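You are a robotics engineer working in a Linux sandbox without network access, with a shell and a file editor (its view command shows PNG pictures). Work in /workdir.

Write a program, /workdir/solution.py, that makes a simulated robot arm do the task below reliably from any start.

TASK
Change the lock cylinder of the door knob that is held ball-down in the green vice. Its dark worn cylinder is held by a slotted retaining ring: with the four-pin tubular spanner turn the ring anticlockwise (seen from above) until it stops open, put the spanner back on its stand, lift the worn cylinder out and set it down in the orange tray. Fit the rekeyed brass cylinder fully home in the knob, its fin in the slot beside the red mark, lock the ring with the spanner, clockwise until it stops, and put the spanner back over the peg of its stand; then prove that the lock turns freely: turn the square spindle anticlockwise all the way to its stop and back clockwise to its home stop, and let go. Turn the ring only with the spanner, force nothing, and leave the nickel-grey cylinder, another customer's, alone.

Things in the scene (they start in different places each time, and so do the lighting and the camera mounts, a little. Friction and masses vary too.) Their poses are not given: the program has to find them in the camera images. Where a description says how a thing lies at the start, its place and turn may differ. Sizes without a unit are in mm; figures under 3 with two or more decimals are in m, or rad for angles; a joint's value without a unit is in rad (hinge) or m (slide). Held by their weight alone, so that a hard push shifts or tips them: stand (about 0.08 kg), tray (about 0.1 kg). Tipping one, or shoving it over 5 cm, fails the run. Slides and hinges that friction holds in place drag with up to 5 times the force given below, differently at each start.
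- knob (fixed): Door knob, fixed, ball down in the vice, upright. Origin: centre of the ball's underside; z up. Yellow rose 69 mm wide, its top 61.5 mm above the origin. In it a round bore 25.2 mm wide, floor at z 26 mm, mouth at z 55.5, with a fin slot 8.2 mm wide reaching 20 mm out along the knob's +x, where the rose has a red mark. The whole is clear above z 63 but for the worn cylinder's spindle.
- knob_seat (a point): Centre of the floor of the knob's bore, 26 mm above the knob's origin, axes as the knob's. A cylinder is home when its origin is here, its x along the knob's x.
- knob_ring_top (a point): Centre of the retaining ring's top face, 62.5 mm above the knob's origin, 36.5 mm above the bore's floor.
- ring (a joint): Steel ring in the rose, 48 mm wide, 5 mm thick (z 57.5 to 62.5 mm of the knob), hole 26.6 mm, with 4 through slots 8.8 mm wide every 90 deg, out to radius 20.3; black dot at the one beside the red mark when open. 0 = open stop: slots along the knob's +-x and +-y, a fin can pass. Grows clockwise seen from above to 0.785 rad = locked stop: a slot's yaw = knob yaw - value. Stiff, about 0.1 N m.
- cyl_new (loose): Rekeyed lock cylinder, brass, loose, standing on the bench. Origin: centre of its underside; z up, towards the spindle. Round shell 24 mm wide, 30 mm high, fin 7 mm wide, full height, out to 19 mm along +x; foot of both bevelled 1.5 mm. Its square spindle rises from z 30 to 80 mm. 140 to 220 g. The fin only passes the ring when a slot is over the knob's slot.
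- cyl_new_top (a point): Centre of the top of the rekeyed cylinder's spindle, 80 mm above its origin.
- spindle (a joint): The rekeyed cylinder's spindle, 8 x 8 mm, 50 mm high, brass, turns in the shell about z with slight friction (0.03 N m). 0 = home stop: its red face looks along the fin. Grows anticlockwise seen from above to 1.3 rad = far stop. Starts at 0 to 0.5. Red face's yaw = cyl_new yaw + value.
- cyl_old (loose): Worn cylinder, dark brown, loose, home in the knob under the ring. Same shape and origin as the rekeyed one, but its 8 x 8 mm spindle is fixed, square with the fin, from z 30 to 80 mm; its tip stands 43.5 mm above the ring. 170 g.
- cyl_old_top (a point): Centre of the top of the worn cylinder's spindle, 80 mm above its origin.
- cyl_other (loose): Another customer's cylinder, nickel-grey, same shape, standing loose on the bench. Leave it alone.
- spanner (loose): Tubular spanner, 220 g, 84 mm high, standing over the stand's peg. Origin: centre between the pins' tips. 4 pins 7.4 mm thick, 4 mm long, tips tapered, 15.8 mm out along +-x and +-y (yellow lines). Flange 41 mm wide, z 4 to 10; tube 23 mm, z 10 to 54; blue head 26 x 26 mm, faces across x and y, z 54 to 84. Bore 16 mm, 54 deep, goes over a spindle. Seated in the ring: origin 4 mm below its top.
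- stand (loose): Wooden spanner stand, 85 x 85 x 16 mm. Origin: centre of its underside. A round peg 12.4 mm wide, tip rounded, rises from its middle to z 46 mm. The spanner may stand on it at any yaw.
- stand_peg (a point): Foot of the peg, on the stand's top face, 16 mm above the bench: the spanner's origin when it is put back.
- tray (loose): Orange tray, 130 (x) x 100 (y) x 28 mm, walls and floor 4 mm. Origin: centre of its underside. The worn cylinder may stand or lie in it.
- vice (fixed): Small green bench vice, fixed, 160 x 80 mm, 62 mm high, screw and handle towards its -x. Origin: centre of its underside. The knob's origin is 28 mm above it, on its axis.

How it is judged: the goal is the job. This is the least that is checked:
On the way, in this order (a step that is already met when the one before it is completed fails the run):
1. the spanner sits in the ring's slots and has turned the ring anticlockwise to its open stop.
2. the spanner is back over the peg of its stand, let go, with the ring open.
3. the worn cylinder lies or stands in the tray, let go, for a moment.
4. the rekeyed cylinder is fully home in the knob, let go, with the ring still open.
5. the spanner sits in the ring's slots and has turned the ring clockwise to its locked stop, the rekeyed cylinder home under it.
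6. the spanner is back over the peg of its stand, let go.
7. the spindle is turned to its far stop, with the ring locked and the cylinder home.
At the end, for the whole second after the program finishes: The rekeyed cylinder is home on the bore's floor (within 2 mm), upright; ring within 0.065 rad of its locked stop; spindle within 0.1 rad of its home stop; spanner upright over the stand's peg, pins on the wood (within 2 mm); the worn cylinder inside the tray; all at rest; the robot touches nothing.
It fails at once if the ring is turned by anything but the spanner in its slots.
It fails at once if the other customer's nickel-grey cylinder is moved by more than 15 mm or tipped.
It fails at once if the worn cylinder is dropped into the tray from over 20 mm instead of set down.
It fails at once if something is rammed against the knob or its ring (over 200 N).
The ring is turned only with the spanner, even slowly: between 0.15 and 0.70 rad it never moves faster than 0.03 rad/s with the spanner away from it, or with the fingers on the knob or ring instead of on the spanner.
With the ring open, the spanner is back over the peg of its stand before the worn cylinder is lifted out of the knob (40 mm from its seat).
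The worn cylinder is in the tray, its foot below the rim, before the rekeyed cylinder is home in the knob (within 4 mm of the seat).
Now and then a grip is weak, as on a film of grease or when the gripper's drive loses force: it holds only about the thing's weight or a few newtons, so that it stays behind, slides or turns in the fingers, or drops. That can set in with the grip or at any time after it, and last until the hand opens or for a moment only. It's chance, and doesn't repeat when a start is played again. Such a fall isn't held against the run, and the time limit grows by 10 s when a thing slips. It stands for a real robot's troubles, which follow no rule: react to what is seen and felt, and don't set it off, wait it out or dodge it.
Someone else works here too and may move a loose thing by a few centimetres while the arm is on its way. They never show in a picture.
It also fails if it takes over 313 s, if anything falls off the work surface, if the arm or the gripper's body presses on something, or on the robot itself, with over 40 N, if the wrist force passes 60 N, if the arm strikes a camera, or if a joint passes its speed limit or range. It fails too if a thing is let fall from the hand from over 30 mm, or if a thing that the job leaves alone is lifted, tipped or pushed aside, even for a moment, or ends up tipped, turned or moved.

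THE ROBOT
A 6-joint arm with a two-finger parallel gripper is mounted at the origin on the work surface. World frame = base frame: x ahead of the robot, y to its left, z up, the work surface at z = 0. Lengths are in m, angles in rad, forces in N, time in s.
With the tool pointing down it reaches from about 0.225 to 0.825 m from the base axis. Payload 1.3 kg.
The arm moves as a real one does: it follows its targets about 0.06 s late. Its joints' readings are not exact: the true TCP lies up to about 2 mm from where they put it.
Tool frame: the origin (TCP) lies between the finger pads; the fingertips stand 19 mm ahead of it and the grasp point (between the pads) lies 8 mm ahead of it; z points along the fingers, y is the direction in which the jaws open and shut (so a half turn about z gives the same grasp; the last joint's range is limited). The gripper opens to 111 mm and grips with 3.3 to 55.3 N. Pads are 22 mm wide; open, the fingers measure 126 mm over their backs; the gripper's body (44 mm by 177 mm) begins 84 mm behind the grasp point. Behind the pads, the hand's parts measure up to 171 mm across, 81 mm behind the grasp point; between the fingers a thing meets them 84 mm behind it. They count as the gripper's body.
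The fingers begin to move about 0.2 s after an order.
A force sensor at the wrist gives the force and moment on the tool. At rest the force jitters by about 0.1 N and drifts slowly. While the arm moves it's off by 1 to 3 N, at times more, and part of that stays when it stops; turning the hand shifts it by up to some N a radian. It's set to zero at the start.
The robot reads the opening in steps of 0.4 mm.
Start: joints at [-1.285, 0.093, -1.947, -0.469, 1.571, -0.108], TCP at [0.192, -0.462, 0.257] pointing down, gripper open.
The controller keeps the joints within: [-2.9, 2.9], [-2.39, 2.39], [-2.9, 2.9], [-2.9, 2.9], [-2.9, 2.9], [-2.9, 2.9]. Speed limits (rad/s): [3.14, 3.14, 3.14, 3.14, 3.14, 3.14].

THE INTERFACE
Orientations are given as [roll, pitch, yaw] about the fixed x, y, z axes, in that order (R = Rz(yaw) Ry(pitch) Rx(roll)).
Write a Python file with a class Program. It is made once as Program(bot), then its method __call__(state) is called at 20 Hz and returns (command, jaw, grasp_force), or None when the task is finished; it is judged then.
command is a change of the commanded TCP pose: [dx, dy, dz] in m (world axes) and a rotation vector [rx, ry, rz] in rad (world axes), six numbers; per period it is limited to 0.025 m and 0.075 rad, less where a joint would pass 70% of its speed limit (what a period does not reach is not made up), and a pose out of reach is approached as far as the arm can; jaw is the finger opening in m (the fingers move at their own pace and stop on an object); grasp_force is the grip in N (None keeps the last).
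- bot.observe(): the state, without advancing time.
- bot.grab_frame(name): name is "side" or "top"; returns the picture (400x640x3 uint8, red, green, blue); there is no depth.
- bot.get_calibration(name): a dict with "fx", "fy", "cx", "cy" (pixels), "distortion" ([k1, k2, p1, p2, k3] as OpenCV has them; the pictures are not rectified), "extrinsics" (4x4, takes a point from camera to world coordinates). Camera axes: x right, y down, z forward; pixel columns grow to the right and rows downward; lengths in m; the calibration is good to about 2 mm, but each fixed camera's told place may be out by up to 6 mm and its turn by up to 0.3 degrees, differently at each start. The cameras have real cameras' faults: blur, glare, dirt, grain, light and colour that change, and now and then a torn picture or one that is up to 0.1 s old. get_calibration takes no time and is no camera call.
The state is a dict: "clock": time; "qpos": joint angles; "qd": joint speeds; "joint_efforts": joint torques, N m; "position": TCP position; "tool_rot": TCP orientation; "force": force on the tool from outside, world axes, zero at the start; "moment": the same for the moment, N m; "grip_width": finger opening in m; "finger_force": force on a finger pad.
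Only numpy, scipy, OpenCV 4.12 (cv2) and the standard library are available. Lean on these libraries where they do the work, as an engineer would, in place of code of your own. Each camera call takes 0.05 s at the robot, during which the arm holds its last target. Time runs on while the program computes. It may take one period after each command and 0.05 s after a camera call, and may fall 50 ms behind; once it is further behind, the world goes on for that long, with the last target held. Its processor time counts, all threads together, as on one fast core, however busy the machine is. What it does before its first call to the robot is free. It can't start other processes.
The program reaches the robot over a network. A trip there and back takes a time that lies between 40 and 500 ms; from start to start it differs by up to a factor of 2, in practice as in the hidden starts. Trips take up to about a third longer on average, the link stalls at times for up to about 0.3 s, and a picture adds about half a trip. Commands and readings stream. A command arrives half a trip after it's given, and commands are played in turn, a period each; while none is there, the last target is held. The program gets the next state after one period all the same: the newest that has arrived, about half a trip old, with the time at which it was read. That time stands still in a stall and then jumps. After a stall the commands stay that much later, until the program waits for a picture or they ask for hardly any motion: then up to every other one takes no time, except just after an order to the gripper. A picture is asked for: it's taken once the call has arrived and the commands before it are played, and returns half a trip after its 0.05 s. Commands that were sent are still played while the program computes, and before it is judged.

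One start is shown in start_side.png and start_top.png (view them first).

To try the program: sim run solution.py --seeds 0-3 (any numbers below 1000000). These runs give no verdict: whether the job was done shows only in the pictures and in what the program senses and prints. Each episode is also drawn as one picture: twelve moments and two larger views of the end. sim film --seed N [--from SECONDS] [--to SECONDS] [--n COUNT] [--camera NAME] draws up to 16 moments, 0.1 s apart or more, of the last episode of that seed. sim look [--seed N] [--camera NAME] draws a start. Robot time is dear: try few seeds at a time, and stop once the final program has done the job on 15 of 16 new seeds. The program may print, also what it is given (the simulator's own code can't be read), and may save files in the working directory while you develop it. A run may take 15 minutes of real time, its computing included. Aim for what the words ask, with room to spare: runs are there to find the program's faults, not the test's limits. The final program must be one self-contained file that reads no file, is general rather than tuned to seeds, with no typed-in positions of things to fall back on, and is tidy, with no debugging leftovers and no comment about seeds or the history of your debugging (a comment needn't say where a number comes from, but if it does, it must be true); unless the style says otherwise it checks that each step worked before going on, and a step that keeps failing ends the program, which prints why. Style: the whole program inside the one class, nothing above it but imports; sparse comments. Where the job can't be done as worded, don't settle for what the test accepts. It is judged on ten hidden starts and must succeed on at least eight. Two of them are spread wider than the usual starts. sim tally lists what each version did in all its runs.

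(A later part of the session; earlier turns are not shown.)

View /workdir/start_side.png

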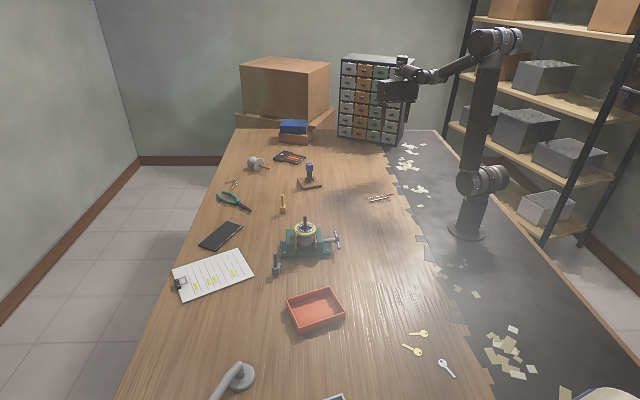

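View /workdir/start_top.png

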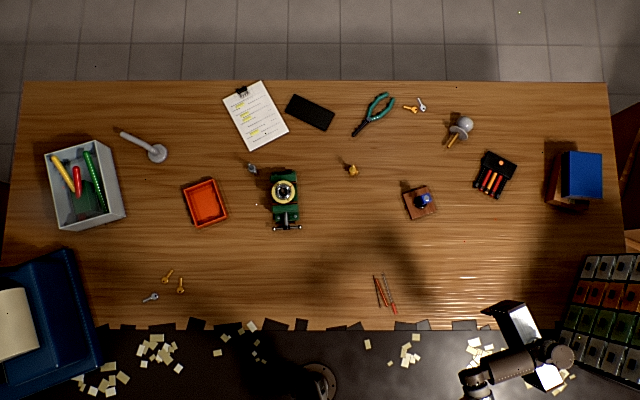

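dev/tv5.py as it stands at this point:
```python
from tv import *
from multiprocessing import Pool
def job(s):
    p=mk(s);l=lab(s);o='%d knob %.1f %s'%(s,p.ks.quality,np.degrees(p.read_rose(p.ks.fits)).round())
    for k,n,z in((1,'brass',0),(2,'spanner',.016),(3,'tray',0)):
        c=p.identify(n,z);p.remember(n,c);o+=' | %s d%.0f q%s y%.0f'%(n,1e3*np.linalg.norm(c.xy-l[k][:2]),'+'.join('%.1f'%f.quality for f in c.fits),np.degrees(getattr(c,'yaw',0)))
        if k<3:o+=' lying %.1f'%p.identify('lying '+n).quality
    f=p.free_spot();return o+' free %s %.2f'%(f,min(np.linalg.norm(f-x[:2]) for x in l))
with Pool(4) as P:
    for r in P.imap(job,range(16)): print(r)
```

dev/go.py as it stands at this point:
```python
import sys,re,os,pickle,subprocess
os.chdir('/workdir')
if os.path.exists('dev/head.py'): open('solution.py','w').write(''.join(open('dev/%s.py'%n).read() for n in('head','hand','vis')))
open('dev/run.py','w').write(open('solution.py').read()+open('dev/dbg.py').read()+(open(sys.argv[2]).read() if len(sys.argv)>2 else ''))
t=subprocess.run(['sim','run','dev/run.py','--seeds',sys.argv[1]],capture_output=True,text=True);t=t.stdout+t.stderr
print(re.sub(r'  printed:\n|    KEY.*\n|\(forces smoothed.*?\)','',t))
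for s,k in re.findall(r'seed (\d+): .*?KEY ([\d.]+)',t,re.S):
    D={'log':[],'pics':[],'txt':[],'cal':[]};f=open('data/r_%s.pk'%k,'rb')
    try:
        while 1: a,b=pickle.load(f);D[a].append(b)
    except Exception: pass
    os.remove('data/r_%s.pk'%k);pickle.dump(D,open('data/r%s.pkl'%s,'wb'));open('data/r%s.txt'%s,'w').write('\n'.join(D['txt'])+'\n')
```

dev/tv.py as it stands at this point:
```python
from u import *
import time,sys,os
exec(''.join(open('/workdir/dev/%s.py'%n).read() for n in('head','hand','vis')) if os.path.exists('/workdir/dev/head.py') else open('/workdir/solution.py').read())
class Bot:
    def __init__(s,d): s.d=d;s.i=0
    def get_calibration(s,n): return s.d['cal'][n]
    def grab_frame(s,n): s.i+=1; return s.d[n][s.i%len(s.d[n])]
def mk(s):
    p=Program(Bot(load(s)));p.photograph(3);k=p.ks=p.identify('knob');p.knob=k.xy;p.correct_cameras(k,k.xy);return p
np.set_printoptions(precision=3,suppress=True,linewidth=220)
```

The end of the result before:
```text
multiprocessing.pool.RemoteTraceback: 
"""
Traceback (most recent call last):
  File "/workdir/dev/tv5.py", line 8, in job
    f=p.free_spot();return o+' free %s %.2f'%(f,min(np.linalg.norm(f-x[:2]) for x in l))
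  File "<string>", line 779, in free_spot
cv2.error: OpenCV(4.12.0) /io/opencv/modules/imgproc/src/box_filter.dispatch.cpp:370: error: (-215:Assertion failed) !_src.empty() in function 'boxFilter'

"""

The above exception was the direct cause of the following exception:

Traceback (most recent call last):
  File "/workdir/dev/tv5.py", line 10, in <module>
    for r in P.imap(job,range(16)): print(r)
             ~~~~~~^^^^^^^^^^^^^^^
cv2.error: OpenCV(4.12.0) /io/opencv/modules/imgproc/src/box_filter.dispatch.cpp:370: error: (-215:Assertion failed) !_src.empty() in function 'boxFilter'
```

```bash
cd /workdir; sed -i "s/p.photograph(3);k=/p.photograph(3);[setattr(c,'first',c.image) for c in p.cams];k=/" dev/tv.py; OMP_NUM_THREADS=1 python3 dev/tv5.py;  time python3 dev/go.py 1,2,4,5
```

```text
0 knob 3.8 [57. 16.] | brass d4 q2.0+1.3 y20 lying 1.4 | spanner d3 q1.8+1.6 y2 lying 0.9 | tray d4 q1.8+1.0 y160 free [0.36  0.045] 0.32
1 knob 3.9 [354. -45.] | brass d4 q1.1+0.6 y150 lying 1.9 | spanner d8 q1.7+1.7 y22 lying 0.8 | tray d4 q1.8+1.5 y175 free [0.2 0.3] 0.33
2 knob 3.9 [176. -44.] | brass d3 q1.6+0.8 y220 lying 1.7 | spanner d4 q1.5+1.5 y62 lying 0.8 | tray d4 q2.1+1.3 y5 free [ 0.325 -0.38 ] 0.29
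3 knob 3.8 [243.  22.] | brass d2 q1.3+1.2 y40 lying 2.5 | spanner d11 q1.6+1.4 y18 lying 0.8 | tray d3 q1.9+1.8 y25 free [0.22  0.285] 0.33
4 knob 3.4 [220.   2.] | brass d6 q1.1+1.0 y300 lying 2.5 | spanner d7 q1.6+1.4 y5 lying 0.9 | tray d2 q2.1+1.8 y170 free [0.2 0.3] 0.25
5 knob 3.1 [186. -29.] | brass d2 q1.4+1.3 y340 lying 1.4 | spanner d6 q1.7+1.6 y80 lying 1.0 | tray d4 q2.0+1.2 y20 free [ 0.25  -0.375] 0.29
6 knob 3.8 [296. -19.] | brass d5 q1.7+1.1 y330 lying 2.9 | spanner d4 q1.5+1.5 y18 lying 1.0 | tray d4 q1.7+1.5 y15 free [0.2 0.3] 0.34
7 knob 3.5 [ 97. -12.] | brass d1 q1.8+1.3 y0 lying 2.8 | spanner d14 q1.7+1.6 y82 lying 1.1 | tray d5 q2.0+1.8 y5 free [0.34 0.12] 0.28
8 knob 4.3 [330.  29.] | brass d11 q1.1+0.7 y310 lying 1.9 | spanner d7 q1.8+1.7 y60 lying 0.9 | tray d1 q2.1+1.7 y175 free [0.27 0.24] 0.29
9 knob 3.7 [189.  41.] | brass d9 q1.6+0.7 y190 lying 2.3 | spanner d5 q1.4+1.4 y48 lying 0.8 | tray d2 q2.0+1.0 y15 free [ 0.2  -0.37] 0.27
10 knob 3.5 [100. -19.] | brass d7 q1.9+1.2 y10 lying 2.6 | spanner d13 q1.6+1.6 y25 lying 1.0 | tray d2 q2.1+1.0 y25 free [0.22  0.285] 0.33
11 knob 3.8 [194.  -2.] | brass d581 q1.1 y300 lying 1.3 | spanner d9 q1.5+1.4 y82 lying 0.9 | tray d6 q1.5 y15 free [ 0.23 -0.28] 0.28
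12 knob 3.5 [201.  -4.] | brass d6 q1.3+1.2 y330 lying 1.4 | spanner d9 q1.5+1.5 y38 lying 0.9 | tray d2 q1.7+1.6 y175 free [0.255 0.255] 0.29
13 knob 3.8 [170.  41.] | brass d0 q1.6+0.8 y170 lying 1.6 | spanner d4 q1.7+1.5 y15 lying 0.9 | tray d2 q2.1+1.6 y175 free [0.22  0.285] 0.29
14 knob 3.4 [ 93. -33.] | brass d8 q1.4+1.2 y300 lying 2.5 | spanner d9 q1.8+1.5 y2 lying 0.9 | tray d7 q1.7+1.7 y0 free [0.21  0.295] 0.32
15 knob 4.0 [275. -22.] | brass d5 q1.1 y250 lying 1.1 | spanner d5 q1.7+1.7 y48 lying 0.9 | tray d1 q1.5+1.0 y20 free [0.2   0.305] 0.27
seed 1: ran (190.93 s, 7.16 s of it while the program computed)
  peaks : {'wrist_N': 10.29, 'joint_speed': 0.45}
    106 s, fit the rekeyed cylinder: the fingers did not get hold of the fallen brass
    122 s, fit the rekeyed cylinder: the fingers did not get hold of the fallen brass
    148 s, fit the rekeyed cylinder: the fingers did not get hold of the fallen brass
    164 s, fit the rekeyed cylinder: the fingers did not get hold of the fallen brass
    189 s, fit the rekeyed cylinder: the fingers did not get hold of the fallen brass
    Stopped: could not fit the rekeyed cylinder.
seed 2: ran (187.53 s, 4.72 s of it while the program computed)
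  peaks : {'wrist_N': 20.13, 'joint_speed': 0.45}; upsets: ['tray was moved 19 mm at 75.1 s']
    Cylinder changed and lock proved after 186 s.
seed 4: ran (175.18 s, 2.96 s of it while the program computed)
  peaks : {'wrist_N': 13.16, 'joint_speed': 0.48}
    Cylinder changed and lock proved after 174 s.
seed 5: ran (197.74 s, 3.24 s of it while the program computed)
  peaks : {'wrist_N': 16.02, 'joint_speed': 0.48}
    Cylinder changed and lock proved after 196 s.
seed 1 drawn, picture: /workdir/pics/film_26_1.png
seed 2 drawn, picture: /workdir/pics/film_26_2.png
seed 4 drawn, picture: /workdir/pics/film_26_4.png
seed 5 drawn, picture: /workdir/pics/film_26_5.png
4 run


real	7m22.951s
user	0m1.865s
sys	0m0.274s
```

```bash
cd /workdir; grep -E "brass|free|close" data/r1.txt | cut -c1-200 | sed -n 1,32p; for s in 2 4 5; do echo == $s; grep -vE "close_jaws|best_yaw|draw_out" data/r$s.txt | cut -c1-210; done
```

```text
   9.9 close_jaws(7.0000) -> None | o119.4 e[ 1.5 -0.2  1.4] y1.434 w8.9 L[-3.2   0.05]
  12.4 close_jaws(45.0000) -> None | o119.5 e[ 0.9 -0.6  1.5] y1.430 w8.1 L[-0.44  0.01]
  14.0 close_jaws(45.0000) -> None | o118.4 e[0.1 0.3 0.4] y1.432 w7.7 L[-2.    0.01]
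  17.6 close_jaws(7.0000) -> None | o118.9 e[-0.4 -5.1  0.9] y-0.145 w8.1 L[ 0.06 -0.01]
  19.2 close_jaws(7.0000) -> None | o118.0 e[-0.1  0.4  0. ] y-0.140 w8.1 L[-0.04 -0.01]
  20.7 close_jaws(45.0000) -> None | o118.0 e[-0.3 -0.1  0. ] y-0.140 w7.7 L[ 0.35 -0.01]
  22.4 identify(brass 0.0000) -> S([ 0.7026 -0.1318] z0.000 q1.7 yaw 9.00 t[ 0.7037 -0.1315  5.7281] q1.2 s[ 0.696  -0.1392  0.0382] q0.5) | o172.5 e[ -2.8   0.7 -37.5] y-0.140 w57.9 L[ 0.53 -0.  ]
  33.3 close_jaws(45.0000) -> None | o90.4 e[-0.1  0.2  0.4] y1.963 w25.9 L[ 0.48 -0.  ]
  37.1 close_jaws(45.0000) -> None | o90.3 e[-0.2  0.3  0.3] y0.392 w25.9 L[0.21 0.  ]
  71.5 close_jaws(45.0000) -> None | o118.4 e[-0.3 -0.1  0.4] y-0.140 w7.7 L[-0.32 -0.01]
  73.5 close_jaws(45.0000) -> None | o118.3 e[-0.2  0.2  0.3] y-0.140 w7.7 L[-0.3  -0.01]
  87.6 identify(brass 0.0000 [ 0.7027 -0.132 ]) -> S([ 0.6432 -0.0915] z0.000 q1.3 yaw 9.00 t[ 0.6432 -0.0915  0.7352] q1.3) | o210.5 e[-0.2  0.5  0.5] y-0.139 w41.7 L[ 1.89 -0.01]
  89.8 identify(brass 0.0000 [ 0.7027 -0.132 ] 0.0800) -> S([ 0.7034 -0.1329] z0.000 q2.0 yaw 9.00 t[ 0.7036 -0.1327  1.2128] q1.1 s[ 0.7032 -0.1344  2.7311] q0.9) | o210.9 e[18.2  6.2  0.9] y-0.148 w
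  89.8 identify(lying brass 0.0000 [ 0.7027 -0.132 ] 0.0800) -> S([ 0.702 -0.133] z0.000 q2.3 yaw 9.00 s[ 0.7018 -0.1404  4.8346] q1.2 t[ 0.7028 -0.1309  1.8056] q1.1) | o210.9 e[18.2  6.2  0.9] y-0.1
  89.8 search(brass) -> None | o210.9 e[18.2  6.2  0.9] y-0.148 w41.7 L[ 1.33 -0.  ]
  94.0 free_spot([ 0.702 -0.133]) -> [0.2 0.3] | o210.3 e[-24.1  -3.6   0.3] y-0.130 w41.7 L[ 1.89 -0.01]
 103.9 close_jaws(45.0000) -> None | o22.2 e[-0.3  0.2  0.2] y-1.448 w0.4 L[0.22 0.01]
 105.6 stand_up(brass S([ 0.702 -0.133] z0.000 q2.3 yaw 4.83 s[ 0.7018 -0.1404  4.8346] q1.2 t[ 0.7028 -0.1309  1.8056] q1.1)) -> TROUBLE the fingers did not get hold of the fallen brass | o161.8 e[ -
 105.6 fit_rekeyed() -> TROUBLE the fingers did not get hold of the fallen brass | o161.8 e[ -2.3   0.8 -48.2] y-1.449 w34.4 L[ 0.12 -0.  ]
 107.8 identify(brass 0.0000 [ 0.7065 -0.1697] 0.2000) -> S([ 0.7035 -0.1319] z0.000 q1.8 yaw 9.00 t[ 0.7037 -0.1316  5.7562] q1.1 s[ 0.7034 -0.1358  4.0315] q0.7) | o214.0 e[21.3  7.2  4. ] y-1.454 w
 107.8 identify(lying brass 0.0000 [ 0.7065 -0.1697] 0.2000) -> S([ 0.6997 -0.1309] z0.000 q1.9 yaw 9.00 t[ 0.7012 -0.1298  2.0829] q1.1 s[ 0.6973 -0.1387  2.2317] q0.8) | o214.0 e[21.3  7.2  4. ] y-1
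 107.8 search(brass) -> None | o214.0 e[21.3  7.2  4. ] y-1.454 w34.4 L[-0.15  0.01]
 107.8 free_spot([ 0.6997 -0.1309]) -> [0.2 0.3] | o214.0 e[21.3  7.2  4. ] y-1.454 w34.4 L[-0.15  0.01]
 120.6 close_jaws(45.0000) -> None | o22.5 e[-0.1  0.8  0.5] y-1.058 w0.4 L[0.02 0.01]
 122.3 stand_up(brass S([ 0.6997 -0.1309] z0.000 q1.9 yaw 2.08 t[ 0.7012 -0.1298  2.0829] q1.1 s[ 0.6973 -0.1387  2.2317] q0.8)) -> TROUBLE the fingers did not get hold of the fallen brass | o163.8 e[
 122.3 fit_rekeyed() -> TROUBLE the fingers did not get hold of the fallen brass | o163.8 e[ -2.    0.8 -46.2] y-1.058 w34.4 L[-0.04  0.02]
 124.3 identify(brass 0.0000 [ 0.6816 -0.0987] 0.2000) -> S([ 0.7035 -0.1318] z0.000 q1.9 yaw 9.00 t[ 0.7036 -0.1317  5.7464] q1.1 s[ 0.7031 -0.1327  2.7298] q0.8) | o213.7 e[23.6 12.8  3.7] y-1.065 w
 124.3 identify(lying brass 0.0000 [ 0.6816 -0.0987] 0.2000) -> S([ 0.7007 -0.1312] z0.000 q1.9 yaw 9.00 t[ 0.7028 -0.1301  1.8429] q1.1 s[ 0.6964 -0.1392  2.1402] q0.8) | o213.7 e[23.6 12.8  3.7] y-1
 124.3 search(brass) -> None | o213.7 e[23.6 12.8  3.7] y-1.065 w34.4 L[0.27 0.02]
 129.8 identify(brass 0.0000 [ 0.7035 -0.1318]) -> S([ 0.6434 -0.0896] z0.000 q1.2 yaw 9.00 t[ 0.6434 -0.0896  0.6196] q1.2) | o209.6 e[-0.1  0.5 -0.4] y-1.058 w34.4 L[0.35 0.02]
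 132.2 identify(brass 0.0000 [ 0.7035 -0.1318] 0.0800) -> S([ 0.7036 -0.1318] z0.000 q1.7 yaw 9.00 t[ 0.7037 -0.1317  5.798 ] q1.1 s[ 0.7034 -0.1327  2.7845] q0.6) | o212.9 e[21.4  8.   2.9] y-1.068 w
 132.2 identify(lying brass 0.0000 [ 0.7035 -0.1318] 0.0800) -> S([ 0.7007 -0.131 ] z0.000 q1.9 yaw 9.00 t[ 0.7025 -0.13    1.7982] q1.1 s[ 0.6974 -0.1375  2.1847] q0.8) | o212.9 e[21.4  8.   2.9] y-1
== 2
   2.8 identify(knob) -> S([ 0.5265 -0.0769] z0.000 q3.9 yaw 9.00 t[ 0.5258 -0.0787  0.1132] q2.1 s[ 0.5282 -0.0666 -0.0572] q1.8) | o247.1 e[-1.   4.3 -9.9] y-1.178 w111.2 L[-0.7 -0. ]
   2.8 survey() -> None | o247.1 e[-1.   4.3 -9.9] y-1.178 w111.2 L[-0.7 -0. ]
  14.1 pinch(worn [ 0.5265 -0.0769] 0.0540 True) -> [ 0.5201 -0.0767] | o54.0 e[0.  1.1 0.6] y-1.605 w7.7 L[ 0.31 -0.01]
  19.6 pinch(worn [ 0.5201 -0.0767] 0.0540 True) -> [ 0.52  -0.079] | o54.0 e[-0.4 -0.1  0.6] y-0.035 w7.7 L[ 0.08 -0.01]
  21.3 identify(spanner 0.0160) -> S([ 0.5762 -0.2424] z0.016 q3.0 yaw 9.00 t[ 0.576 -0.242  1.051] q1.5 s[ 0.5764 -0.2454  1.0516] q1.5) | o159.0 e[ -1.1   0.6 -51. ] y-0.035 w57.9 L[ 0.19 -0.01]
  21.3 identify(brass 0.0000) -> S([0.5248 0.2339] z0.000 q2.4 yaw 9.00 s[0.525  0.2331 3.7586] q1.6 t[0.5237 0.2358 5.9499] q0.8) | o159.0 e[ -1.1   0.6 -51. ] y-0.035 w57.9 L[ 0.19 -0.01]
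  21.3 identify(tray 0.0000) -> S([0.5183 0.336 ] z0.000 q3.4 yaw 9.00 s[0.519  0.3369 0.1281] q2.1 t[0.5158 0.3337 0.1292] q1.3) | o159.0 e[ -1.1   0.6 -51. ] y-0.035 w57.9 L[ 0.19 -0.01]
  21.3 feel_knob() -> None | o159.0 e[ -1.1   0.6 -51. ] y-0.035 w57.9 L[ 0.19 -0.01]
  24.9 identify(spanner 0.0160 [ 0.5762 -0.2424]) -> S([ 0.5766 -0.2435] z0.016 q2.5 yaw 9.00 s[ 0.5765 -0.2454  1.051 ] q1.5 t[ 0.5767 -0.2428  0.5696] q1.0) | o210.4 e[-0.2  0.3  0.4] y-0.035 w57.9 L[ 0.7  -0
  31.3 pinch(spanner [ 0.5762 -0.2424] 0.0160 False) -> [ 0.5758 -0.2422] | o16.0 e[0.1 0.1 0.2] y1.047 w25.9 L[-0.44  0.  ]
  37.6 pinch(spanner [ 0.5758 -0.2422] 0.0160 False) -> [ 0.5759 -0.2421] | o16.0 e[-0.5  0.3  0.4] y-0.524 w25.9 L[-0.2 -0. ]
  47.1 set_down(0.0905 0.0865) -> 0.0866 | o86.6 e[ 0.6 -0.1 -0.1] y-0.796 w25.9 L[11.36 -0.08]
  51.9 turn_to_stop(1 0.8263 0.2500 0.7500) -> (True, np.float64(0.010732202609381)) | o86.6 e[-0.  -0.4 -0.1] y0.013 w25.9 L[17.22 -0.5 ]
  52.1 turn_ring(1) -> None | o86.6 e[-0.  -0.5 -0.1] y0.020 w25.9 L[17.56 -0.61]
  55.7 identify(stand 0.0000 [ 0.5759 -0.2421]) -> S([ 0.5789 -0.2422] z0.000 q2.4 yaw 9.00 s[ 0.5789 -0.2422  0.8584] q2.4) | o154.5 e[-0.   0.6  0.5] y-0.054 w25.9 L[-0.08 -0.01]
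  61.7 set_down(0.0160) -> 0.0159 | o15.9 e[ 1.  -0.4 -0. ] y-0.055 w25.9 L[ 8.27 -0.01]
  64.4 identify(spanner 0.0160 [ 0.5759 -0.2421]) -> S([ 0.5784 -0.2425] z0.016 q2.5 yaw 9.00 s[ 0.5781 -0.2437  1.5325] q1.5 t[ 0.5789 -0.2419  0.2093] q1.0) | o210.8 e[-0.3  0.1  0.8] y-0.055 w59.8 L[2.31 0. 
  64.4 stow_spanner() -> None | o210.8 e[-0.3  0.1  0.8] y-0.055 w59.8 L[2.31 0.  ]
  70.6 pinch(worn [ 0.52  -0.079] 0.0540) -> [ 0.52   -0.0789] | o54.0 e[-0.2  0.   0.4] y-0.035 w7.7 L[0.34 0.  ]
  76.3 identify(tray 0.0000 [0.5181 0.3364]) -> S([0.5358 0.3285] z0.000 q2.1 yaw 9.00 s[0.5358 0.3285 0.1339] q2.1) | o126.0 e[-0.5  0.8  0.5] y-0.034 w7.7 L[-0.79 -0.  ]
  78.4 identify(tray 0.0000 [0.5181 0.3364] 0.0800) -> S([0.5353 0.3279] z0.000 q3.5 yaw 9.00 s[0.5355 0.3286 0.1324] q2.2 t[0.5348 0.3262 0.1328] q1.4) | o126.2 e[ 7.5 28.9  0.7] y-0.048 w7.7 L[-2.12 -0.01]
  78.4 search(tray) -> None | o126.2 e[ 7.5 28.9  0.7] y-0.048 w7.7 L[-2.12 -0.01]
  84.1 identify(tray 0.0000 [0.5353 0.3279]) -> S([0.5346 0.328 ] z0.000 q2.9 yaw 9.00 s[0.5355 0.3287 0.1304] q2.1 t[0.5262 0.3239 1.9578] q0.8) | o126.0 e[-0.3  0.5  0.5] y-0.035 w7.7 L[-1.46 -0.01]
  89.9 set_down(0.0040) -> 0.0037 | o3.7 e[ 1.2  0.8 -0. ] y-0.035 w7.7 L[ 8.49 -0.01]
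  91.4 remove_worn() -> None | o144.6 e[ -3.4  -1.4 -65.4] y-0.035 w41.7 L[ 1.44 -0.01]
  93.2 identify(brass 0.0000 [0.5247 0.2344]) -> S([0.5249 0.2348] z0.000 q2.5 yaw 9.00 s[0.5245 0.2345 3.8229] q1.6 t[0.5262 0.2352 0.6769] q0.9) | o210.8 e[-0.4  0.7  0.8] y-0.034 w41.7 L[1.42 0.  ]
  99.1 pinch(brass [0.5247 0.2344] 0.0000 False) -> [0.5244 0.234 ] | o-0.0 e[ 0.2 -0.   0.2] y-0.622 w7.7 L[-0.32  0.  ]
 102.9 pinch(brass [0.5244 0.234 ] 0.0000 False) -> [0.5239 0.2343] | o0.0 e[-0.  -0.1 -0.1] y0.948 w7.7 L[0.05 0.01]
 114.5 set_down(0.0905 0.0835 0.0540) -> 0.0540 | o54.0 e[ 0.2  0.3 -0.1] y0.396 w7.7 L[12.91 -0.09]
 116.1 fit_rekeyed() -> None | o143.8 e[ -1.9   1.  -66.2] y0.393 w57.9 L[ 0.93 -0.01]
 118.1 identify(spanner 0.0160 [ 0.5759 -0.2421]) -> S([ 0.578  -0.2433] z0.016 q1.6 yaw 9.00 s[ 0.578  -0.2433 -0.0306] q1.6) | o210.3 e[-0.   1.   0.3] y0.393 w57.9 L[ 1.92 -0.  ]
 125.2 pinch(spanner [ 0.5759 -0.2421] 0.0160 False) -> [ 0.5761 -0.2421] | o16.0 e[-0.   0.9  0.5] y-1.625 w25.9 L[0.12 0.02]
 129.0 pinch(spanner [ 0.5761 -0.2421] 0.0160 False) -> [ 0.5761 -0.2423] | o16.0 e[-0.7  0.1  0.3] y-0.055 w25.9 L[0.02 0.02]
 138.1 set_down(0.0905 0.0865) -> 0.0866 | o86.6 e[-0.2 -0.9 -0.1] y-0.059 w25.9 L[12.86 -0.08]
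 144.6 turn_to_stop(-1 0.8377 0.2500 0.7500) -> (True, np.float64(-0.9409970136923457)) | o86.6 e[-0.4  0.6 -0.2] y-0.943 w25.9 L[15.6   0.49]
 144.9 turn_ring(-1) -> None | o86.6 e[-0.4  0.7 -0.2] y-0.952 w25.9 L[15.7  0.6]
 148.5 identify(stand 0.0000 [ 0.5761 -0.2423]) -> S([ 0.5249 -0.1749] z0.000 q3.1 yaw 9.00 s[ 0.5267 -0.1702  1.0566] q2.0 t[ 0.5214 -0.1777  0.4699] q1.1) | o154.4 e[0.2 1.2 0.4] y-0.876 w25.9 L[-0.1  -0.01]
 150.6 identify(stand 0.0000 [ 0.5761 -0.2423] 0.0800) -> S([ 0.577  -0.2419] z0.000 q4.3 yaw 9.00 s[ 0.5772 -0.2423  0.8423] q2.5 t[ 0.5766 -0.2418  1.2761] q1.8) | o156.0 e[71.  29.8  2. ] y-0.883 w25.9 L[-1.
 150.6 search(stand) -> None | o156.0 e[71.  29.8  2. ] y-0.883 w25.9 L[-1.06 -0.01]
 160.1 set_down(0.0160) -> 0.0159 | o15.9 e[ 1.1 -0.2 -0.1] y-0.876 w25.9 L[ 8.54 -0.  ]
 162.9 identify(spanner 0.0160 [ 0.5761 -0.2423]) -> S([ 0.5793 -0.2436] z0.016 q2.5 yaw 9.00 s[ 0.5791 -0.2453  0.7686] q1.5 t[ 0.5796 -0.243   0.5714] q1.0) | o210.8 e[-0.2  0.4  0.8] y-0.876 w59.8 L[ 2.23 -0
 162.9 stow_spanner() -> None | o210.8 e[-0.2  0.4  0.8] y-0.876 w59.8 L[ 2.23 -0.01]
 169.6 pinch(brass [ 0.52  -0.079] 0.0540) -> [ 0.5199 -0.0787] | o54.0 e[-0.1 -0.   0.4] y0.385 w7.7 L[0.3 0. ]
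 175.7 turn_to_stop(1 0.9587 0.1000 0.2500) -> (True, np.float64(1.4007604711054127)) | o54.0 e[-0.2  0.1  0.4] y1.404 w7.7 L[ 1.24 -0.2 ]
 183.2 turn_to_stop(-1 1.4800 0.1000 0.2500) -> (True, np.float64(-0.13495443708338972)) | o54.0 e[-0.3 -0.8  0.5] y-0.137 w7.7 L[0.97 0.21]
 185.9 try_lock() -> None | o210.1 e[-0.5  0.6  0.1] y-0.105 w57.9 L[-0.06 -0.  ]
== 4
   2.3 identify(knob) -> S([ 0.498  -0.0082] z0.000 q3.3 yaw 9.00 t[ 0.4958 -0.0093  0.0357] q1.9 s[ 0.5032 -0.0012 -0.1716] q1.4) | o247.0 e[ -1.    4.3 -10. ] y-1.178 w111.2 L[-0.49  0.01]
   2.3 survey() -> None | o247.0 e[ -1.    4.3 -10. ] y-1.178 w111.2 L[-0.49  0.01]
  11.6 pinch(worn [ 0.498  -0.0082] 0.0540 True) -> [ 0.4992 -0.0072] | o54.0 e[-0.8  1.1 -0.2] y-0.902 w7.7 L[-1.6  -0.01]
  16.8 pinch(worn [ 0.4992 -0.0072] 0.0540 True) -> [ 0.5    -0.0083] | o54.0 e[-0.4 -0.5  0.4] y0.662 w7.7 L[0.93 0.01]
  18.4 identify(spanner 0.0160) -> S([0.4501 0.3502] z0.016 q3.0 yaw 9.00 t[0.4512 0.3505 0.0591] q1.6 s[0.449  0.3496 0.0538] q1.4) | o166.9 e[ -0.7  -0.5 -43.1] y0.661 w57.9 L[-1.71  0.01]
  18.4 identify(brass 0.0000) -> S([0.6018 0.3184] z0.000 q2.3 yaw 9.00 t[0.6031 0.3191 5.1747] q1.3 s[0.6004 0.3173 5.1562] q1.0) | o166.9 e[ -0.7  -0.5 -43.1] y0.661 w57.9 L[-1.71  0.01]
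  18.4 identify(tray 0.0000) -> S([ 0.3995 -0.3287] z0.000 q4.1 yaw 9.00 t[ 0.3987 -0.3283  3.0027] q2.3 s[ 0.4014 -0.3323 -0.1355] q1.8) | o166.9 e[ -0.7  -0.5 -43.1] y0.661 w57.9 L[-1.71  0.01]
  18.4 feel_knob() -> None | o166.9 e[ -0.7  -0.5 -43.1] y0.661 w57.9 L[-1.71  0.01]
  22.5 identify(spanner 0.0160 [0.4501 0.3502]) -> S([0.4501 0.3503] z0.016 q2.7 yaw 9.00 t[0.4512 0.3507 0.0639] q1.5 s[0.449  0.3496 0.0528] q1.2) | o210.5 e[-0.5  0.7  0.5] y0.664 w57.9 L[0.11 0.01]
  28.4 pinch(spanner [0.4501 0.3502] 0.0160 False) -> [0.4499 0.3501] | o16.0 e[0.  0.2 0.3] y1.612 w26.2 L[ 0.28 -0.01]
  32.1 pinch(spanner [0.4499 0.3501] 0.0160 False) -> [0.4499 0.3503] | o16.0 e[0.  0.1 0.5] y0.044 w25.9 L[ 0.7  -0.02]
  42.0 set_down(0.0905 0.0865) -> 0.0866 | o86.6 e[ 1.2  0.8 -0.1] y0.013 w25.9 L[10.02 -0.02]
  47.8 turn_to_stop(1 0.7152 0.2500 0.7500) -> (True, np.float64(0.7556289975650468)) | o86.6 e[ 1.4  0.2 -0.1] y0.757 w25.9 L[ 9.53 -0.63]
  48.0 turn_ring(1) -> None | o86.6 e[ 1.4  0.2 -0.1] y0.760 w25.9 L[ 9.76 -0.68]
  52.2 identify(stand 0.0000 [0.4499 0.3503]) -> S([0.4493 0.3475] z0.000 q4.0 yaw 9.00 t[ 0.4512  0.3472 -0.01  ] q2.4 s[0.4466 0.3479 0.0662] q1.6) | o154.5 e[-0.8  1.2  0.5] y0.691 w25.9 L[-0.05  0.  ]
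  57.8 set_down(0.0160) -> 0.0158 | o15.8 e[ 1.2  0.9 -0.1] y0.691 w25.9 L[8.85 0.02]
  60.5 identify(spanner 0.0160 [0.4499 0.3503]) -> S([0.4511 0.3491] z0.016 q2.8 yaw 9.00 t[0.4517 0.3494 0.7164] q1.5 s[0.4505 0.3487 0.7655] q1.3) | o211.1 e[-0.1  0.   1.1] y0.690 w59.8 L[2.26 0.  ]
  60.5 stow_spanner() -> None | o211.1 e[-0.1  0.   1.1] y0.690 w59.8 L[2.26 0.  ]
  67.1 pinch(worn [ 0.5    -0.0083] 0.0540) -> [ 0.5    -0.0083] | o54.0 e[-0.2 -0.1  0.4] y0.663 w7.7 L[0.03 0.01]
  72.5 identify(tray 0.0000 [ 0.3994 -0.3288]) -> S([ 0.4027 -0.3275] z0.000 q2.4 yaw 9.00 s[ 0.4018 -0.3317 -0.1329] q1.7 t[ 0.4038 -0.3237  2.998 ] q0.7) | o126.0 e[0.  0.5 0.5] y0.664 w7.7 L[-1.39  0.  ]
  78.1 set_down(0.0040) -> 0.0038 | o3.8 e[ 1.1 -1.1 -0. ] y0.663 w7.7 L[9.56 0.  ]
  79.7 remove_worn() -> None | o159.7 e[ -2.6   3.3 -50.3] y0.664 w41.7 L[ 0.73 -0.01]
  83.7 identify(brass 0.0000 [0.6017 0.3186]) -> S([0.6009 0.3198] z0.000 q2.5 yaw 9.00 t[0.6003 0.3202 5.2918] q1.5 s[0.6019 0.3189 4.7941] q1.0) | o210.5 e[-0.4  0.7  0.5] y0.664 w41.7 L[1.07 0.  ]
  90.6 pinch(brass [0.6017 0.3186] 0.0000 False) -> [0.6016 0.3185] | o0.0 e[-0.   0.1  0.2] y-0.796 w8.1 L[-0.43  0.01]
  94.2 pinch(brass [0.6016 0.3185] 0.0000 False) -> [0.601 0.319] | o-0.0 e[-0.1 -0.2 -0.1] y0.774 w8.1 L[0.05 0.03]
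 105.6 set_down(0.0905 0.0835 0.0540) -> 0.0542 | o54.2 e[ 1.   0.7 -0.1] y-0.450 w8.1 L[11.08 -0.03]
 107.1 fit_rekeyed() -> None | o171.4 e[ -0.8  -0.8 -38.6] y-0.452 w58.3 L[2.03 0.02]
 109.7 identify(spanner 0.0160 [0.4499 0.3503]) -> S([0.4505 0.3486] z0.016 q1.2 yaw 9.00 s[0.4505 0.3486 0.7586] q1.2) | o210.4 e[-0.9  1.2  0.4] y-0.450 w58.3 L[2.79 0.01]
 115.3 pinch(spanner [0.4499 0.3503] 0.0160 False) -> [0.45   0.3505] | o16.0 e[-0.2  0.2  0.5] y-0.880 w25.9 L[ 0.24 -0.01]
 119.0 pinch(spanner [0.45   0.3505] 0.0160 False) -> [0.4499 0.3506] | o16.0 e[-0.2 -0.2  0.3] y0.691 w25.9 L[0.23 0.01]
 128.9 set_down(0.0905 0.0865) -> 0.0866 | o86.6 e[ 1.3 -0.  -0.1] y0.680 w25.9 L[10.33 -0.01]
 135.1 turn_to_stop(-1 0.8504 0.2500 0.7500) -> (True, np.float64(-0.2073482196175622)) | o86.6 e[ 0.6  0.8 -0.1] y-0.209 w25.9 L[14.79  0.6 ]
 135.4 turn_ring(-1) -> None | o86.6 e[ 0.6  0.9 -0.1] y-0.217 w25.9 L[14.91  0.74]
 139.6 identify(stand 0.0000 [0.4499 0.3506]) -> S([0.45   0.3492] z0.000 q3.0 yaw 9.00 s[0.4479 0.3476 0.1013] q1.6 t[0.4534 0.351  0.0966] q1.5) | o154.5 e[-0.7  1.1  0.5] y-0.142 w25.9 L[0.32 0.  ]
 145.2 set_down(0.0160) -> 0.0159 | o15.9 e[ 1.1  1.2 -0.1] y-0.142 w25.9 L[8.79 0.  ]
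 148.0 identify(spanner 0.0160 [0.4499 0.3506]) -> S([0.452  0.3488] z0.016 q1.2 yaw 9.00 s[0.452  0.3488 1.4748] q1.2) | o210.6 e[ 0.3 -0.6  0.6] y-0.144 w59.8 L[ 1.98 -0.01]
 148.0 stow_spanner() -> None | o210.6 e[ 0.3 -0.6  0.6] y-0.144 w59.8 L[ 1.98 -0.01]
 154.7 pinch(brass [ 0.5    -0.0083] 0.0540) -> [ 0.5004 -0.0075] | o54.0 e[-0.6  0.2  0.4] y-0.452 w8.1 L[ 0.65 -0.02]
 164.0 turn_to_stop(1 0.9510 0.1000 0.2500) -> (True, np.float64(0.7083605701956973)) | o54.0 e[-0.2 -0.6  0.4] y0.712 w8.1 L[ 3.74 -0.14]
 171.3 turn_to_stop(-1 1.4800 0.1000 0.2500) -> (True, np.float64(-0.8264670829017431)) | o54.0 e[0.  0.4 0.4] y-0.829 w7.7 L[0.45 0.14]
 173.6 try_lock() -> None | o209.4 e[-1.1  0.3 -0.6] y-0.797 w57.9 L[-0.34 -0.01]
== 5
   3.1 identify(knob) -> S([0.5628 0.0208] z0.000 q3.0 yaw 9.00 t[0.5624 0.0203 0.3644] q1.9 s[0.5642 0.0254 0.0359] q1.1) | o247.0 e[ -1.    4.3 -10. ] y-1.178 w111.2 L[-0.61 -0.  ]
   3.1 survey() -> None | o247.0 e[ -1.    4.3 -10. ] y-1.178 w111.2 L[-0.61 -0.  ]
  13.2 pinch(worn [0.5628 0.0208] 0.0540 True) -> [0.5634 0.0209] | o54.0 e[-0.3  0.4  0.8] y-1.431 w8.1 L[ 0.1  -0.02]
  18.8 pinch(worn [0.5634 0.0209] 0.0540 True) -> [0.5634 0.0212] | o54.0 e[0.5 0.1 0.7] y0.140 w7.7 L[-0.05  0.04]
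  20.4 identify(spanner 0.0160) -> S([ 0.5271 -0.2621] z0.016 q3.3 yaw 9.00 t[ 0.5265 -0.2616  1.3815] q1.7 s[ 0.5281 -0.2653  1.3524] q1.6) | o152.2 e[ -3.4   1.4 -57.8] y0.140 w57.9 L[-0.69  0.06]
  20.4 identify(brass 0.0000) -> S([ 0.548  -0.1199] z0.000 q3.1 yaw 9.00 s[ 0.5483 -0.1213  5.9208] q1.8 t[ 0.5475 -0.1192 -0.1115] q1.3) | o152.2 e[ -3.4   1.4 -57.8] y0.140 w57.9 L[-0.69  0.06]
  20.4 identify(tray 0.0000) -> S([0.414  0.2339] z0.000 q3.1 yaw 9.00 s[0.4133 0.2342 0.3453] q2.0 t[0.4165 0.233  0.3352] q1.2) | o152.2 e[ -3.4   1.4 -57.8] y0.140 w57.9 L[-0.69  0.06]
  20.4 feel_knob() -> None | o152.2 e[ -3.4   1.4 -57.8] y0.140 w57.9 L[-0.69  0.06]
  24.7 identify(spanner 0.0160 [ 0.5271 -0.2621]) -> S([ 0.5283 -0.2625] z0.016 q2.7 yaw 9.00 s[ 0.5283 -0.2653  1.3923] q1.6 t[ 0.5282 -0.2616  1.311 ] q1.1) | o210.5 e[-0.1  0.4  0.5] y0.140 w57.9 L[-0.07  0.
  31.9 pinch(spanner [ 0.5271 -0.2621] 0.0160 False) -> [ 0.5271 -0.2621] | o16.0 e[0.1 0.8 0.4] y-1.745 w25.9 L[ 0.32 -0.02]
  35.8 pinch(spanner [ 0.5271 -0.2621] 0.0160 False) -> [ 0.527  -0.2626] | o16.0 e[-0.4  0.3  0.4] y-0.174 w25.9 L[0.29 0.03]
  45.7 set_down(0.0905 0.0865) -> 0.0865 | o86.5 e[ 1.1  0.3 -0.1] y-0.533 w25.9 L[8.68 0.  ]
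  50.1 turn_to_stop(1 0.7373 0.2500 0.7500) -> (True, np.float64(0.15711340678125518)) | o86.4 e[ 0.6 -0.4 -0.1] y0.157 w25.9 L[13.73 -0.67]
  50.5 turn_ring(1) -> None | o86.4 e[ 0.6 -0.5 -0.1] y0.169 w25.9 L[13.74 -0.85]
  54.7 identify(stand 0.0000 [ 0.527  -0.2626]) -> S([ 0.523  -0.2599] z0.000 q2.5 yaw 9.00 s[ 0.5231 -0.2612  1.1288] q1.7 t[ 0.5224 -0.259   0.0609] q0.8) | o154.5 e[0.1 0.7 0.5] y0.092 w25.9 L[0.04 0.02]
  60.6 set_down(0.0160) -> 0.0158 | o15.8 e[ 1.2 -0.2 -0.1] y0.092 w25.9 L[ 8.61 -0.01]
  63.7 identify(spanner 0.0160 [ 0.527  -0.2626]) -> S([ 0.5293 -0.2636] z0.016 q2.6 yaw 9.00 s[ 0.528  -0.2632  0.118 ] q1.5 t[ 0.5308 -0.2638  1.0183] q1.1) | o211.2 e[-0.2  0.5  1.2] y0.092 w59.8 L[2.01 0.  
  63.7 stow_spanner() -> None | o211.2 e[-0.2  0.5  1.2] y0.092 w59.8 L[2.01 0.  ]
  70.5 pinch(worn [0.5634 0.0212] 0.0540) -> [0.5634 0.0211] | o54.0 e[-0.2  0.   0.4] y0.139 w7.7 L[-0.25 -0.01]
  75.8 identify(tray 0.0000 [0.4138 0.2342]) -> S([0.4128 0.2344] z0.000 q2.0 yaw 9.00 s[0.4128 0.2344 0.3441] q2.0) | o126.4 e[-0.4  0.6  0.9] y0.140 w7.7 L[-2.3 -0. ]
  81.6 set_down(0.0040) -> 0.0040 | o4.0 e[ 1.5  1.3 -0. ] y0.140 w7.7 L[8.09 0.01]
  83.3 remove_worn() -> None | o139.9 e[ -3.6  -1.5 -70.1] y0.140 w41.7 L[1.94 0.  ]
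  86.3 identify(brass 0.0000 [ 0.5478 -0.1199]) -> S([ 0.549  -0.1208] z0.000 q2.0 yaw 9.00 s[ 0.549  -0.1208  4.734 ] q2.0) | o210.5 e[0.1 1.  0.5] y0.139 w41.7 L[2.01 0.  ]
  92.1 pinch(brass [ 0.5478 -0.1199] 0.0000 False) -> [ 0.5479 -0.1193] | o-0.0 e[-0.2 -0.1  0.3] y-0.099 w7.7 L[ 0.35 -0.01]
  95.9 pinch(brass [ 0.5479 -0.1193] 0.0000 False) -> [ 0.5477 -0.1193] | o0.0 e[0.  0.3 0.3] y1.472 w7.7 L[-0.18  0.02]
 105.3 set_down(0.0905 0.0835 0.0540) -> 0.0898 | o89.8 e[ 1.4  1.  -0.4] y-1.009 w7.7 L[ 9.44 -0.01]
 109.0 set_down(0.0905 0.0835 0.0540) -> 0.0868 | o86.8 e[-0.1  1.3 -2.9] y-1.175 w7.7 L[-0.86 -0.07]
 115.9 set_down(0.0905) -> 0.0898 | o89.8 e[ 0.7  0.7 -0.3] y-0.424 w7.7 L[ 8.43 -0.03]
 115.9 gauge(-0.4243 0.1233) -> None | o90.5 e[ 0.7  0.7 -0.3] y-0.424 w7.7 L[ 8.43 -0.03]
 121.0 set_down(0.0905 0.0835 0.0540) -> 0.0903 | o90.5 e[ 1.8 -2.8  0.2] y-1.166 w7.7 L[ 2.56 -0.01]
 129.1 set_down(0.0905 0.0835 0.0540) -> 0.0545 | o54.5 e[0.7 0.2 0. ] y-1.320 w7.7 L[ 3.87 -0.1 ]
 130.8 fit_rekeyed() -> None | o145.3 e[ -1.    1.  -64.7] y-1.319 w57.9 L[-7.06 -0.02]
 133.3 identify(spanner 0.0160 [ 0.527  -0.2626]) -> S([ 0.5278 -0.2623] z0.016 q3.1 yaw 9.00 s[ 0.528  -0.2634  0.1121] q1.6 t[ 0.5276 -0.2621  0.1225] q1.6) | o210.5 e[0.3 1.1 0.5] y-1.320 w57.9 L[-6.91 -0.01
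 138.9 pinch(spanner [ 0.527  -0.2626] 0.0160 False) -> [ 0.5271 -0.2626] | o16.0 e[-0.   0.7  0.5] y-1.478 w25.9 L[ 0.34 -0.01]
 142.8 pinch(spanner [ 0.5271 -0.2626] 0.0160 False) -> [ 0.5272 -0.2629] | o16.0 e[-0.7  0.   0.4] y0.092 w25.9 L[0.14 0.03]
 152.5 set_down(0.0905 0.0865) -> 0.0865 | o86.5 e[ 0.7  0.2 -0.1] y0.077 w25.9 L[10.55 -0.05]
 159.7 turn_to_stop(-1 0.8162 0.2500 0.7500) -> (True, np.float64(-0.8163961798338525)) | o86.5 e[ 0.5  0.6 -0.1] y-0.818 w25.9 L[11.87  0.67]
 160.0 turn_ring(-1) -> None | o86.5 e[ 0.5  0.6 -0.1] y-0.827 w25.9 L[11.75  0.82]
 164.1 identify(stand 0.0000 [ 0.5272 -0.2629]) -> S([ 0.5252 -0.2618] z0.000 q2.4 yaw 9.00 s[ 0.5252 -0.2618  1.1318] q2.4) | o154.5 e[0.2 0.8 0.5] y-0.751 w25.9 L[ 0.63 -0.05]
 170.0 set_down(0.0160) -> 0.0159 | o15.9 e[ 1.1 -0.3 -0.1] y-0.751 w25.9 L[8.54 0.02]
 173.1 identify(spanner 0.0160 [ 0.5272 -0.2629]) -> S([ 0.5279 -0.263 ] z0.016 q2.8 yaw 9.00 t[ 0.5275 -0.2626  0.8624] q1.5 s[ 0.5286 -0.2658  0.9964] q1.3) | o211.1 e[-0.4  0.1  1.1] y-0.752 w59.8 L[2.29 0.0
 173.1 stow_spanner() -> None | o211.1 e[-0.4  0.1  1.1] y-0.752 w59.8 L[2.29 0.02]
 179.6 pinch(brass [0.5634 0.0212] 0.0540) -> [0.5635 0.0209] | o54.0 e[-0.3  0.   0.3] y0.251 w7.7 L[-0.56 -0.  ]
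 185.9 turn_to_stop(1 1.2502 0.1000 0.2500) -> (True, np.float64(1.5150588549793804)) | o54.2 e[ 0.2 -0.2  0.5] y1.517 w7.7 L[-3.66 -0.21]
 193.4 turn_to_stop(-1 1.4800 0.1000 0.2500) -> (True, np.float64(-0.008790434456129793)) | o54.1 e[-0.2 -0.3  0.4] y-0.011 w7.7 L[-1.    0.21]
 196.1 try_lock() -> None | o209.5 e[-0.5 -0.5 -0.5] y0.020 w57.9 L[-0.1  -0.01]
```

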